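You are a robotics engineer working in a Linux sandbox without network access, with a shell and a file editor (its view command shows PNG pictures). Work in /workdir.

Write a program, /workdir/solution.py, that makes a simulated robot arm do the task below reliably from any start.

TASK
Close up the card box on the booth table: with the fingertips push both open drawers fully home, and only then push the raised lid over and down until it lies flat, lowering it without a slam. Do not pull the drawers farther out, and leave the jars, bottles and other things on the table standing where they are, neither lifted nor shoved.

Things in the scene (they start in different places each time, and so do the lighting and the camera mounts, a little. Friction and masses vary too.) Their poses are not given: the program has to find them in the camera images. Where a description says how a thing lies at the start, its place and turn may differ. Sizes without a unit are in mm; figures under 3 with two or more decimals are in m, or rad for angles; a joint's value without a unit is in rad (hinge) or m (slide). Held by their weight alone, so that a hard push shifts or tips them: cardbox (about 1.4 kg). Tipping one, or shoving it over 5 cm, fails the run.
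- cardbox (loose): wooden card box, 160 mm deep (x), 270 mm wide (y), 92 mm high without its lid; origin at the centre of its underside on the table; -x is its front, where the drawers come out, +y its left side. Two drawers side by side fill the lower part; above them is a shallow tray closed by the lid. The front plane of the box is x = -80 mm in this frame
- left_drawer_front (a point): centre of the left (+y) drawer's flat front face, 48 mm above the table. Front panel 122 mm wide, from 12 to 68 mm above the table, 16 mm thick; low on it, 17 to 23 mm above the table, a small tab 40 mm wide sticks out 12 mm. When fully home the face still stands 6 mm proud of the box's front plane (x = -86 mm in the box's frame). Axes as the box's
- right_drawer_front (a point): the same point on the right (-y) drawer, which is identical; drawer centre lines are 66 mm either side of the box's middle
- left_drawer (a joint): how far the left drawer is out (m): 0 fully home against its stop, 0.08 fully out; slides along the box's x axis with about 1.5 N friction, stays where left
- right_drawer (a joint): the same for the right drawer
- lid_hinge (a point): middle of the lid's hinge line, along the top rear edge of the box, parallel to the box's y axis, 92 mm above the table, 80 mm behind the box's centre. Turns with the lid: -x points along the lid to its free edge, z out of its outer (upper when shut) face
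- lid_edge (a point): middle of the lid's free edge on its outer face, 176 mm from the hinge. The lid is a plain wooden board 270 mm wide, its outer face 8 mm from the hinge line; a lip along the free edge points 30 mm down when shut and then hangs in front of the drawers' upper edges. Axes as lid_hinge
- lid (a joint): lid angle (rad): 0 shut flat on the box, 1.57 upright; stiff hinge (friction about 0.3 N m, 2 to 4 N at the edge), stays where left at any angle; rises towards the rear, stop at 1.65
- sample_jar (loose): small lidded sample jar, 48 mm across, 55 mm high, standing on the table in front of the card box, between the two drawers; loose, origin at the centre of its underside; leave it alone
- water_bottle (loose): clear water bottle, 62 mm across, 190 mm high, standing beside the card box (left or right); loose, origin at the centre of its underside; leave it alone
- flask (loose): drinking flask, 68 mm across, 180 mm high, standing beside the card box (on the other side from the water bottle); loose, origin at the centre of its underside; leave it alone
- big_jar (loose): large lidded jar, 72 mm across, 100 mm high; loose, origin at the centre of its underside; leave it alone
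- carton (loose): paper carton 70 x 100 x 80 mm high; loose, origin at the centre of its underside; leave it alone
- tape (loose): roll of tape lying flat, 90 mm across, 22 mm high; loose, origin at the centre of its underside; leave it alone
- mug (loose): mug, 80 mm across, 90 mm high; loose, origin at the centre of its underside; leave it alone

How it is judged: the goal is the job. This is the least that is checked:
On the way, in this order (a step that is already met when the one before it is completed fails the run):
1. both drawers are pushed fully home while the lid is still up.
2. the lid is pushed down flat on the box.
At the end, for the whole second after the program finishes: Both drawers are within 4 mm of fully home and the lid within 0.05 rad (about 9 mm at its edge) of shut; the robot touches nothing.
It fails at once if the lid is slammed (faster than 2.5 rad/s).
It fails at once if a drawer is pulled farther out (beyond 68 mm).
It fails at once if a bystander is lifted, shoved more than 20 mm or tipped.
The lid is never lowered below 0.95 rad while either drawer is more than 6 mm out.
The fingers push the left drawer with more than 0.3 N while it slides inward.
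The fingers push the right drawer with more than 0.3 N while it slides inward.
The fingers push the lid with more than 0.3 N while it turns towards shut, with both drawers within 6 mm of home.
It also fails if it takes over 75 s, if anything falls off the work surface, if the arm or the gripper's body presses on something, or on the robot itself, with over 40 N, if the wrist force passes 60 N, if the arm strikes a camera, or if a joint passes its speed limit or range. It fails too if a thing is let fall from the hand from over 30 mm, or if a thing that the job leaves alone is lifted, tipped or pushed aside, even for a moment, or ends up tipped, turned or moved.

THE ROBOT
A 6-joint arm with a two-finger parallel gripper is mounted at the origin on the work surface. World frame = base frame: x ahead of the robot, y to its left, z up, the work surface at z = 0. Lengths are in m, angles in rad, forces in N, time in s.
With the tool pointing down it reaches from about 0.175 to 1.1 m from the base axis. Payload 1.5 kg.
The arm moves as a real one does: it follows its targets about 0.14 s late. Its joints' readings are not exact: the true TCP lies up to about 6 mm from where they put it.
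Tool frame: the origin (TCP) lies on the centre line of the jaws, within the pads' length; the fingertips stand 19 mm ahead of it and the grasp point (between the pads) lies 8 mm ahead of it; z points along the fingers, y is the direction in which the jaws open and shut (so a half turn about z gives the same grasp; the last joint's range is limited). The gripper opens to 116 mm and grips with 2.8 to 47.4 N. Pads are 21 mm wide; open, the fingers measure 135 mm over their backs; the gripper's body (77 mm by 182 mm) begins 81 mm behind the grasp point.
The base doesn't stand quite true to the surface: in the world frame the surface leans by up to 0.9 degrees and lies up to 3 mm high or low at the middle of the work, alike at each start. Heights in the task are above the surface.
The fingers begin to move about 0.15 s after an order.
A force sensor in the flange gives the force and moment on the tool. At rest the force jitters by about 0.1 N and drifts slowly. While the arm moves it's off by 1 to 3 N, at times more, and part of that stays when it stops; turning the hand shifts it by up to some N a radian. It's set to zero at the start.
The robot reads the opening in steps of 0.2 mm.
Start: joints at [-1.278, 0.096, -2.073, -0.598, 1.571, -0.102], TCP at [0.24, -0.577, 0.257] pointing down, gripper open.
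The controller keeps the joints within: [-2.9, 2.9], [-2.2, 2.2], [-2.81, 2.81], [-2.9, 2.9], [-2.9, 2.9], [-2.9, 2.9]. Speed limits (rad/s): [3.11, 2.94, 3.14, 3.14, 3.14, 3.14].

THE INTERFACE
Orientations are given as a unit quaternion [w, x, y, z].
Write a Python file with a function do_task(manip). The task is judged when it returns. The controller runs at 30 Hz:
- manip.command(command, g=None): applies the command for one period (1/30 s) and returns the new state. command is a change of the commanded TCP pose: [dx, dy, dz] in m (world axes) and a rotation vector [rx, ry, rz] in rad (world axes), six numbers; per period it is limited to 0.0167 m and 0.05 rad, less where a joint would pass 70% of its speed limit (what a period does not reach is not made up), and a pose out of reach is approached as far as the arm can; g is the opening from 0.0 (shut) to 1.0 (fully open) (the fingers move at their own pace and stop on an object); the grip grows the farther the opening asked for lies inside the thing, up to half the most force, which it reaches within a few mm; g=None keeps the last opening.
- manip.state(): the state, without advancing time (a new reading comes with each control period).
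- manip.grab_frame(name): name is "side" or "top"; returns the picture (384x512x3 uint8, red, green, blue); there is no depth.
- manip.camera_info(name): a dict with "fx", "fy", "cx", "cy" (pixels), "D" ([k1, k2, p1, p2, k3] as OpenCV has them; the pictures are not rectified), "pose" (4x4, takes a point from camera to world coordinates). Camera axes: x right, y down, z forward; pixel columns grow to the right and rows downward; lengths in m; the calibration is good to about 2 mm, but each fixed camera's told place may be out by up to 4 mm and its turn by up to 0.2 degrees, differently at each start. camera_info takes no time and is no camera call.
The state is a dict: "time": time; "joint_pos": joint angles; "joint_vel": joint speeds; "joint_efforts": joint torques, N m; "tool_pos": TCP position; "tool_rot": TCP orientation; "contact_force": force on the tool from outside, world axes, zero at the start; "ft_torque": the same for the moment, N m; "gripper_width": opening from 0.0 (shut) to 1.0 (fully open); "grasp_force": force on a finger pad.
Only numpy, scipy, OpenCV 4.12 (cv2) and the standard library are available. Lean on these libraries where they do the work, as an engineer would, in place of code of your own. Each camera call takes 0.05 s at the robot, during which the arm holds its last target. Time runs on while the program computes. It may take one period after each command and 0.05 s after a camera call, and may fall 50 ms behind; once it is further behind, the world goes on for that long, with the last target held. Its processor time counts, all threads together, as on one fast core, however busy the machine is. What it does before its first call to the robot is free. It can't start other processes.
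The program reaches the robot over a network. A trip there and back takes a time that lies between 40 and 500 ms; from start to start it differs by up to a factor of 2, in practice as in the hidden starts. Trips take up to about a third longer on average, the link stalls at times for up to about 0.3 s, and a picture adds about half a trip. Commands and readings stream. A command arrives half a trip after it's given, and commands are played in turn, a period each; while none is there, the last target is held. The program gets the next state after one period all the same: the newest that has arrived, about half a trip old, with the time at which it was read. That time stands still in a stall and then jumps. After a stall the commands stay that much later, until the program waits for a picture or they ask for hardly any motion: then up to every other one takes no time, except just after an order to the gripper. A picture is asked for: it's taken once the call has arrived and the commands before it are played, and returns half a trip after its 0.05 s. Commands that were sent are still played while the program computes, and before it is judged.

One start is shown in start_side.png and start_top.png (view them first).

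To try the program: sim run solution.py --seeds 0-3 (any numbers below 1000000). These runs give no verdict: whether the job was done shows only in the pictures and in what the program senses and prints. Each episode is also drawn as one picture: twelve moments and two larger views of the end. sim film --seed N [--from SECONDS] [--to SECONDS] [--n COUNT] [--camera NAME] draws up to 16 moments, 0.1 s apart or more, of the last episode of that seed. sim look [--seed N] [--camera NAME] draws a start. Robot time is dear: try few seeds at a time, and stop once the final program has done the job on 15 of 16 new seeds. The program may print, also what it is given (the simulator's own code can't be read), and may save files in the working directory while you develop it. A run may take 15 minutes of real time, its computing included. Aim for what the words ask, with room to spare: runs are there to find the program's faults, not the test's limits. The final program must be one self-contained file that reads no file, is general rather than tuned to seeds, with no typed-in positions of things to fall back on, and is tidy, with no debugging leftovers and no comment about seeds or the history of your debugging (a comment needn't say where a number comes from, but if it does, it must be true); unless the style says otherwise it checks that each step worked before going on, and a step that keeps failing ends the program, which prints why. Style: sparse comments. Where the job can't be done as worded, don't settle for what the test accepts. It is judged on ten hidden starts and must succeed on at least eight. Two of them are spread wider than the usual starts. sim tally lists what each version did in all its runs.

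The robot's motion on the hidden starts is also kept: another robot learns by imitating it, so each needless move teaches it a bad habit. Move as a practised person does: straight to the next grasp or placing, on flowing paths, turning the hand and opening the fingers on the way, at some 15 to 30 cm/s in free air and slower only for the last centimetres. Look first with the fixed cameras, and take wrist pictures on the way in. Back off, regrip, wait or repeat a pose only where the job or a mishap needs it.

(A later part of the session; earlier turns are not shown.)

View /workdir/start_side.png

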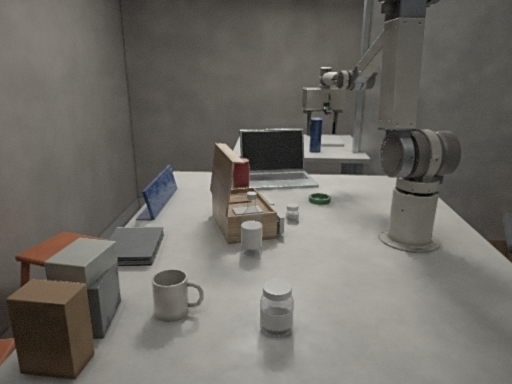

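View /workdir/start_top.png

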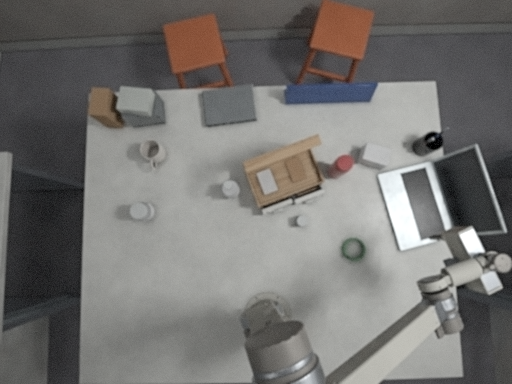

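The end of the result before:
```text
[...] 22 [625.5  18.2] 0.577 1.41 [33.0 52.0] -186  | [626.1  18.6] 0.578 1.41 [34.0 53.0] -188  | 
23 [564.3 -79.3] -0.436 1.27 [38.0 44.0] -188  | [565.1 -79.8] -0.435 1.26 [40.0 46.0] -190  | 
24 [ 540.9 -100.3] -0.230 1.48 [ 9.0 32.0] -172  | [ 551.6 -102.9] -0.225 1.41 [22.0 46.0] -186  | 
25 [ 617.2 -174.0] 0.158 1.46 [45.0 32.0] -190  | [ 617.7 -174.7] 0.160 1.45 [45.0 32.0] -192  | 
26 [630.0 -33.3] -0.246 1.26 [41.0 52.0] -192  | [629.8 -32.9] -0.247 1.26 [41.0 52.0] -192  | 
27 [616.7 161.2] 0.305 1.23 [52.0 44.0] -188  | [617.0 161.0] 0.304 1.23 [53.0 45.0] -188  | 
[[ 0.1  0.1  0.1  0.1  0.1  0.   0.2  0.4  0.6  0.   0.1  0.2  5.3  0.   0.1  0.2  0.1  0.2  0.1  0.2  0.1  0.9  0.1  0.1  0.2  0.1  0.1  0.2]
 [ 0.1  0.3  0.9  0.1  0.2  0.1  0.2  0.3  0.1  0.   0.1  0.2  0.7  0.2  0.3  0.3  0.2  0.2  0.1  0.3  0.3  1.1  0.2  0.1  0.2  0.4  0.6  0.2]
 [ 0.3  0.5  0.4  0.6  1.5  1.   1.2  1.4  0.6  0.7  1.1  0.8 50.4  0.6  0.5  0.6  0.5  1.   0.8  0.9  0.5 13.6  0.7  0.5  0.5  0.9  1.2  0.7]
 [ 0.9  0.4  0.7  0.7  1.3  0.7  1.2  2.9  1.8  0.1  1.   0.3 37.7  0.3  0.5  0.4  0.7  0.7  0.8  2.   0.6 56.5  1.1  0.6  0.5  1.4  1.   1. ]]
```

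```bash
cd /workdir; awk 'length>120' solution.py; for s in 122 125 121 117; do sim run solution.py --seeds $s-$s | grep -v -e printed -e '^1 run'; done
```

```text
seed 122: ran (13.97 s, 0.07 s of it while the program computed)
  peaks (forces smoothed over 0.04 s; joint_speed as a share of its limit): {'wrist_N': 18.39, 'joint_speed': 0.44}
    The left drawer is home: seen 38 mm out, 1 push(es).
    The right drawer is home: seen 31 mm out, 1 push(es).
    The lid lies flat.
seed 122 drawn, picture: /workdir/pics/film_88_122.png
seed 125: ran (14.1 s, 0.08 s of it while the program computed)
  peaks (forces smoothed over 0.04 s; joint_speed as a share of its limit): {'wrist_N': 21.25, 'joint_speed': 0.47}
    The right drawer is home: seen 46 mm out, 1 push(es).
    The left drawer is home: seen 22 mm out, 1 push(es).
    The lid lies flat.
seed 125 drawn, picture: /workdir/pics/film_89_125.png
seed 121: ran (14.9 s, 0.07 s of it while the program computed)
  peaks (forces smoothed over 0.04 s; joint_speed as a share of its limit): {'wrist_N': 15.47, 'joint_speed': 0.38}
    The left drawer is home: seen 53 mm out, 1 push(es).
    The right drawer is home: seen 45 mm out, 1 push(es).
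    The lid lies flat.
seed 121 drawn, picture: /workdir/pics/film_90_121.png
seed 117: ran (13.77 s, 0.07 s of it while the program computed)
  peaks (forces smoothed over 0.04 s; joint_speed as a share of its limit): {'wrist_N': 17.26, 'joint_speed': 0.37}
    The right drawer is home: seen 52 mm out, 1 push(es).
    The left drawer is home: seen 31 mm out, 1 push(es).
    The lid lies flat.
seed 117 drawn, picture: /workdir/pics/film_91_117.png
```

View /workdir/pics/film_90_121.png

```bash
cd /workdir; sim run solution.py --seeds 200-207 | grep -v -e printed -e drawn
```

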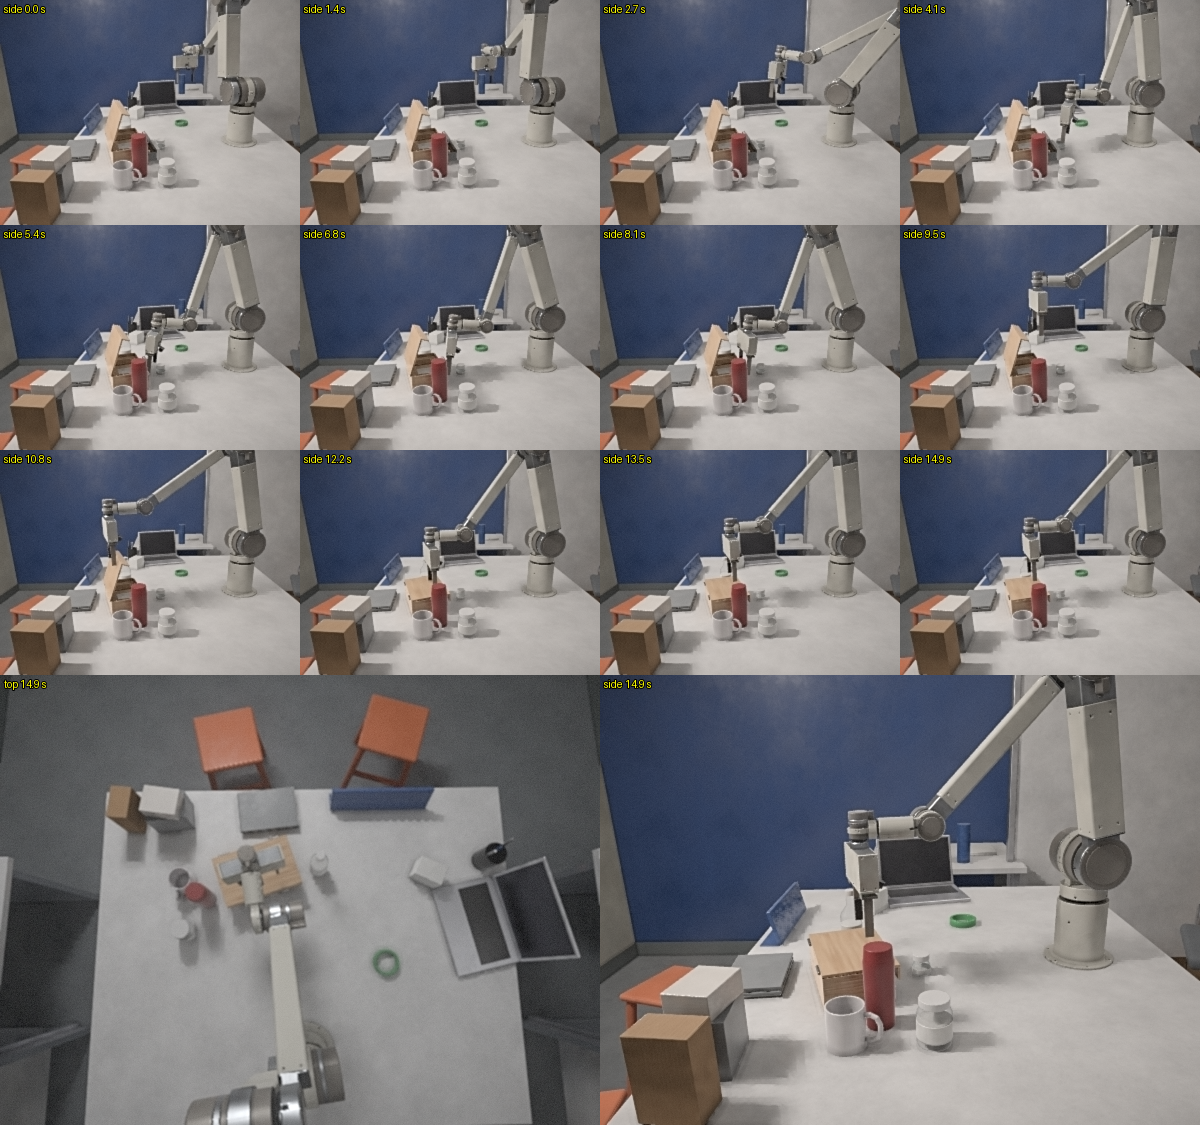

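```text
seed 200: ran (14.37 s, 0.07 s of it while the program computed)
  peaks (forces smoothed over 0.04 s; joint_speed as a share of its limit): {'wrist_N': 13.83, 'joint_speed': 0.33}
    The left drawer is home: seen 36 mm out, 1 push(es).
    The right drawer is home: seen 35 mm out, 1 push(es).
    The lid lies flat.
seed 201: ran (14.78 s, 0.12 s of it while the program computed)
  peaks (forces smoothed over 0.04 s; joint_speed as a share of its limit): {'wrist_N': 19.46, 'joint_speed': 0.38}
    The right drawer is home: seen 31 mm out, 1 push(es).
    The left drawer is home: seen 27 mm out, 1 push(es).
    The lid lies flat.
seed 202: ran (14.32 s, 0.07 s of it while the program computed)
  peaks (forces smoothed over 0.04 s; joint_speed as a share of its limit): {'wrist_N': 17.19, 'joint_speed': 0.41}
    The right drawer is home: seen 32 mm out, 1 push(es).
    The left drawer is home: seen 28 mm out, 1 push(es).
    The lid lies flat.
seed 203: ran (14.67 s, 0.07 s of it while the program computed)
  peaks (forces smoothed over 0.04 s; joint_speed as a share of its limit): {'wrist_N': 18.04, 'joint_speed': 0.44}
    The right drawer is home: seen 45 mm out, 1 push(es).
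    The left drawer is home: seen 36 mm out, 1 push(es).
    The lid lies flat.
seed 204: ran (14.08 s, 0.13 s of it while the program computed)
  peaks (forces smoothed over 0.04 s; joint_speed as a share of its limit): {'wrist_N': 15.47, 'joint_speed': 0.34}
    The right drawer is home: seen 25 mm out, 1 push(es).
    The left drawer is home: seen 19 mm out, 1 push(es).
    The lid lies flat.
seed 205: ran (15.0 s, 0.06 s of it while the program computed)
  peaks (forces smoothed over 0.04 s; joint_speed as a share of its limit): {'wrist_N': 15.86, 'joint_speed': 0.41}
    The left drawer is home: seen 50 mm out, 1 push(es).
    The right drawer is home: seen 30 mm out, 1 push(es).
    The lid lies flat.
seed 206: ran (14.39 s, 0.07 s of it while the program computed)
  peaks (forces smoothed over 0.04 s; joint_speed as a share of its limit): {'wrist_N': 19.42, 'joint_speed': 0.39}
    The left drawer is home: seen 49 mm out, 1 push(es).
    The right drawer is home: seen 22 mm out, 1 push(es).
    The lid lies flat.
seed 207: ran (14.32 s, 0.07 s of it while the program computed)
  peaks (forces smoothed over 0.04 s; joint_speed as a share of its limit): {'wrist_N': 16.21, 'joint_speed': 0.36}
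    The right drawer is home: seen 48 mm out, 1 push(es).
    The left drawer is home: seen 38 mm out, 1 push(es).
    The lid lies flat.
8 run
```

```bash
cd /workdir; sim run solution.py --seeds 208-215 | grep -v -e printed -e drawn
cat > cmp.py <<'E'
import cv2,glob,subprocess,numpy as np
T=[]
for s in list(range(200,216))+[121,122,125,117]:
    f=cv2.imread(glob.glob(f'pics/film_*_{s}.png')[0])
    a=cv2.imread(subprocess.run(['sim','look','--seed',str(s),'--camera','side'],capture_output=True,text=True).stdout.split()[-1])
    e=cv2.resize(f[675:,600:],(512,384),interpolation=cv2.INTER_AREA)
    a,e=[x[150:310,160:320] for x in(a,e)]
    ga,ge=[cv2.cvtColor(x,6).astype(np.float32) for x in(a,e)]
    d=np.uint8(np.clip(np.dstack([ge,ge,ga*np.median(ge)/np.median(ga)]),0,255))
    t=cv2.resize(np.hstack([a,e,d]),None,fx=2,fy=2,interpolation=2);cv2.putText(t,str(s),(3,18),0,.6,(0,255,255),2);T.append(t)
for j in(0,1): cv2.imwrite(f'z{j}.png',cv2.vconcat([cv2.hconcat(T[i:i+2]) for i in range(10*j,10*j+10,2)]))
E
python cmp.py
```

View /workdir/z0.png

View /workdir/z1.png

```text
seed 208: ran (14.24 s, 0.08 s of it while the program computed)
  peaks (forces smoothed over 0.04 s; joint_speed as a share of its limit): {'wrist_N': 18.6, 'joint_speed': 0.37}
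    The left drawer is home: seen 49 mm out, 1 push(es).
    The right drawer is home: seen 44 mm out, 1 push(es).
    The lid lies flat.
seed 209: ran (14.53 s, 0.07 s of it while the program computed)
  peaks (forces smoothed over 0.04 s; joint_speed as a share of its limit): {'wrist_N': 15.87, 'joint_speed': 0.44}
    The right drawer is home: seen 42 mm out, 1 push(es).
    The left drawer is home: seen 23 mm out, 1 push(es).
    The lid lies flat.
seed 210: ran (14.68 s, 0.07 s of it while the program computed)
  peaks (forces smoothed over 0.04 s; joint_speed as a share of its limit): {'wrist_N': 20.62, 'joint_speed': 0.35}
    The right drawer is home: seen 37 mm out, 1 push(es).
    The left drawer is home: seen 19 mm out, 1 push(es).
    The lid lies flat.
seed 211: ran (14.95 s, 0.07 s of it while the program computed)
  peaks (forces smoothed over 0.04 s; joint_speed as a share of its limit): {'wrist_N': 25.28, 'joint_speed': 0.34}
    The right drawer is home: seen 52 mm out, 1 push(es).
    The left drawer is home: seen 29 mm out, 1 push(es).
    The lid lies flat.
seed 212: ran (14.06 s, 0.07 s of it while the program computed)
  peaks (forces smoothed over 0.04 s; joint_speed as a share of its limit): {'wrist_N': 22.46, 'joint_speed': 0.38}
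    The right drawer is home: seen 46 mm out, 1 push(es).
    The left drawer is home: seen 43 mm out, 1 push(es).
    The lid lies flat.
seed 213: ran (14.23 s, 0.07 s of it while the program computed)
  peaks (forces smoothed over 0.04 s; joint_speed as a share of its limit): {'wrist_N': 18.09, 'joint_speed': 0.47}
    The right drawer is home: seen 46 mm out, 1 push(es).
    The left drawer is home: seen 31 mm out, 1 push(es).
    The lid lies flat.
seed 214: ran (15.14 s, 0.07 s of it while the program computed)
  peaks (forces smoothed over 0.04 s; joint_speed as a share of its limit): {'wrist_N': 22.56, 'joint_speed': 0.29}
    The right drawer is home: seen 45 mm out, 1 push(es).
    The left drawer is home: seen 33 mm out, 1 push(es).
    The lid lies flat.
seed 215: ran (12.99 s, 0.07 s of it while the program computed)
  peaks (forces smoothed over 0.04 s; joint_speed as a share of its limit): {'wrist_N': 23.91, 'joint_speed': 0.38}
    The left drawer is home: seen 36 mm out, 1 push(es).
    The right drawer is home: seen 21 mm out, 1 push(es).
    The lid lies flat.
8 run
```

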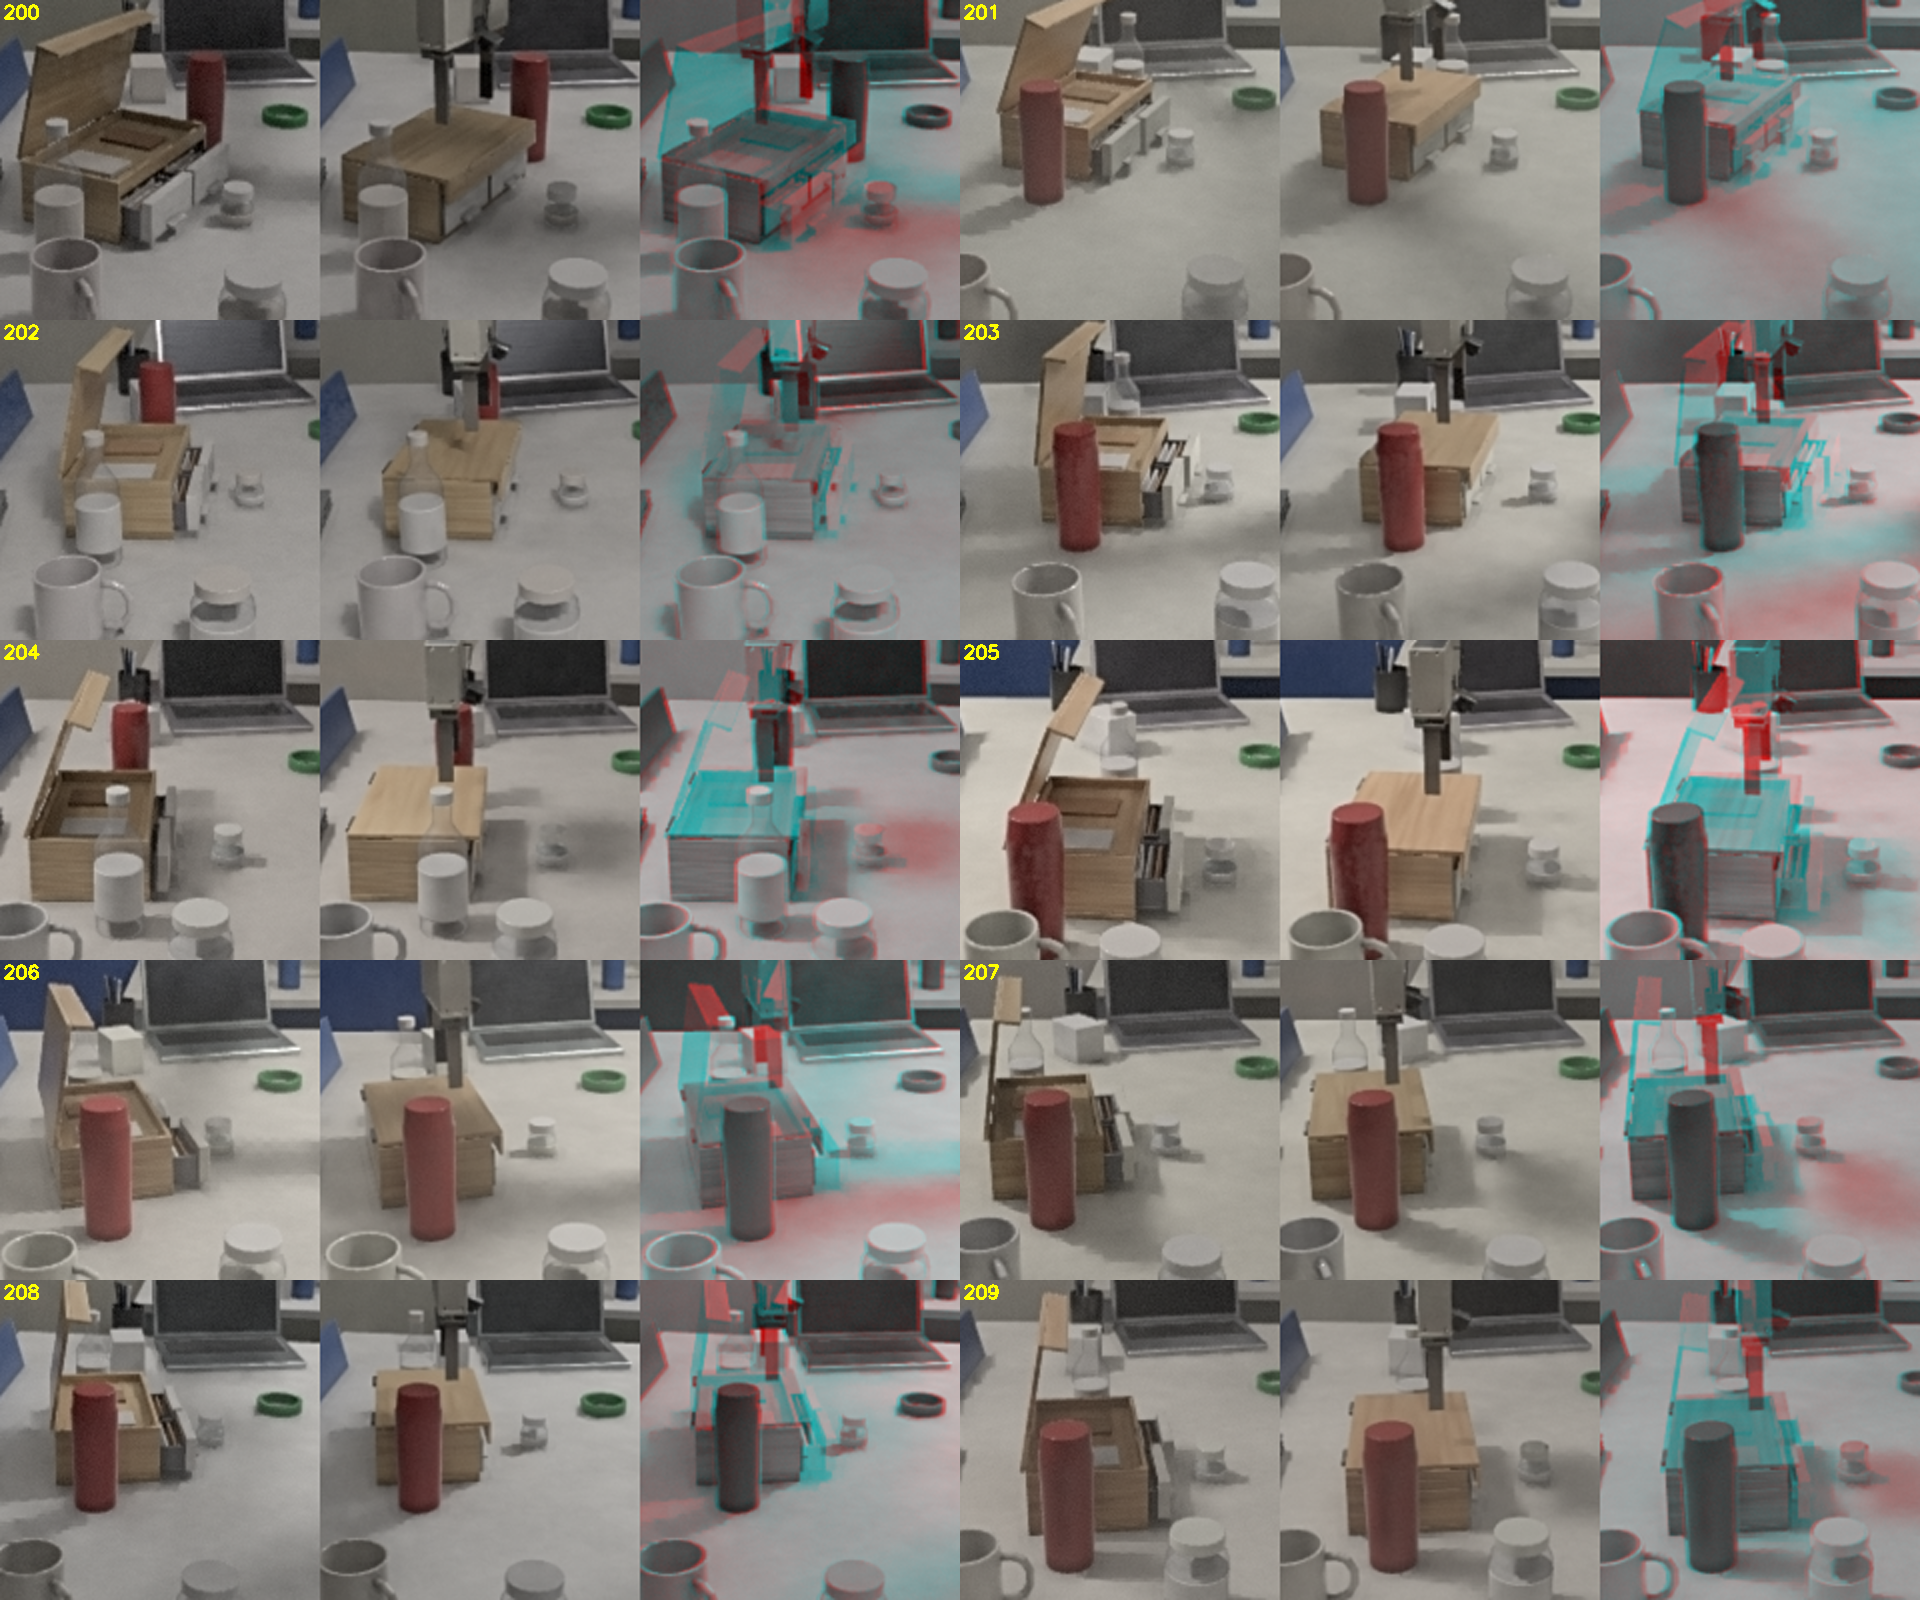

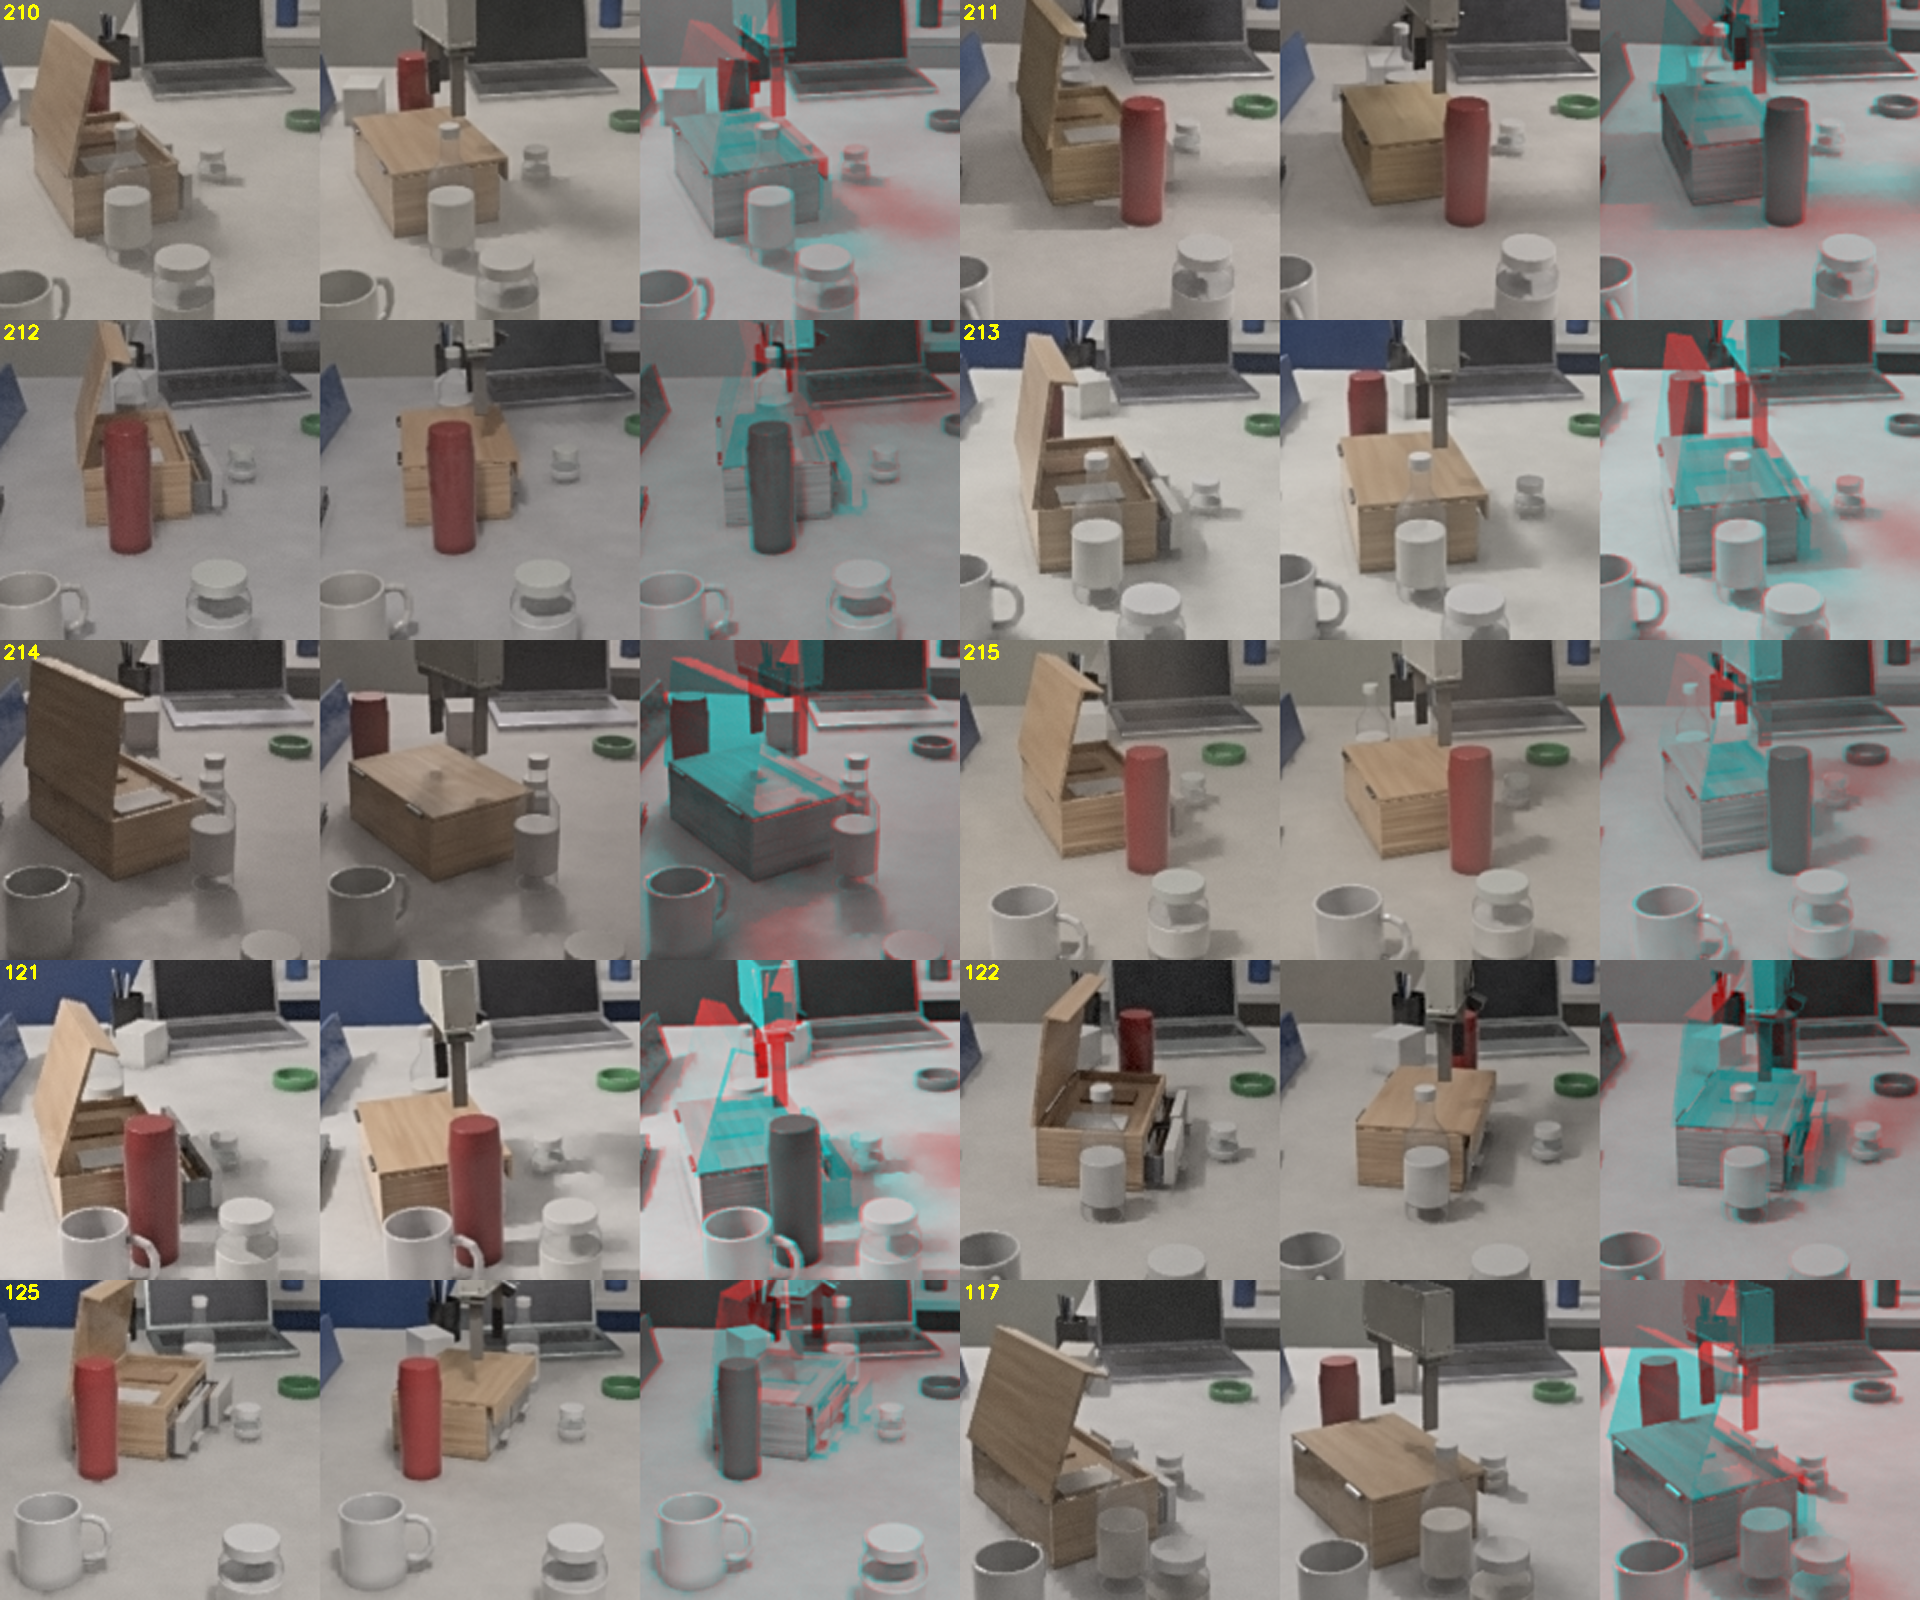

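```bash
cd /workdir; sim tally | tail -25; mkdir -p dev; mv t*.py exp*.py z*.png cap.py cmp.py fk.py hook.py mock.py mot.py pl.py prev.py scan.py vis.py glob.npy data dev/; rm -rf __pycache__; ls
```

```text
version 1, cap.py: 1 runs, on seeds 0; peak wrist force 0 N, highest fall 0 mm, largest shift of a thing to be left alone 0 mm
version 2, cap.py: 27 runs, on seeds 1-23,121,124-125,136; peak wrist force 0 N, highest fall 0 mm, largest shift of a thing to be left alone 0 mm
version 3, exp.py: 2 runs, on seeds 0-1; peak wrist force 21 N, highest fall 0 mm, largest shift of a thing to be left alone 0 mm
version 4, exp.py: 4 runs, on seeds 2-5; peak wrist force 22 N, highest fall 0 mm, largest shift of a thing to be left alone 0 mm
version 5, exp.py: 3 runs, on seeds 3-5; peak wrist force 18 N, highest fall 0 mm, largest shift of a thing to be left alone 0 mm
version 6, exp.py: 6 runs, on seeds 5-10; peak wrist force 22 N, highest fall 0 mm, largest shift of a thing to be left alone 0 mm
version 7, exp_lean.py: 1 runs, on seeds 8; peak wrist force 19 N, highest fall 0 mm, largest shift of a thing to be left alone 0 mm
version 8, exp_miss.py: 1 runs, on seeds 3; peak wrist force 4 N, highest fall 0 mm, largest shift of a thing to be left alone 0 mm
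version 9, exp_lean.py: 1 runs, on seeds 8; peak wrist force 19 N, highest fall 0 mm, largest shift of a thing to be left alone 0 mm
version 10, exp_miss.py: 1 runs, on seeds 3; peak wrist force 14 N, highest fall 0 mm, largest shift of a thing to be left alone 0 mm
version 11, scan.py: 40 runs, on seeds 100-139; peak wrist force 0 N, highest fall 0 mm, largest shift of a thing to be left alone 0 mm
version 12, solution.py as it stands: 20 runs, on seeds 117,121-122,125,200-215; peak wrist force 25 N, highest fall 0 mm, largest shift of a thing to be left alone 0 mm
dev
pics
solution.py
start_side.png
start_top.png
```

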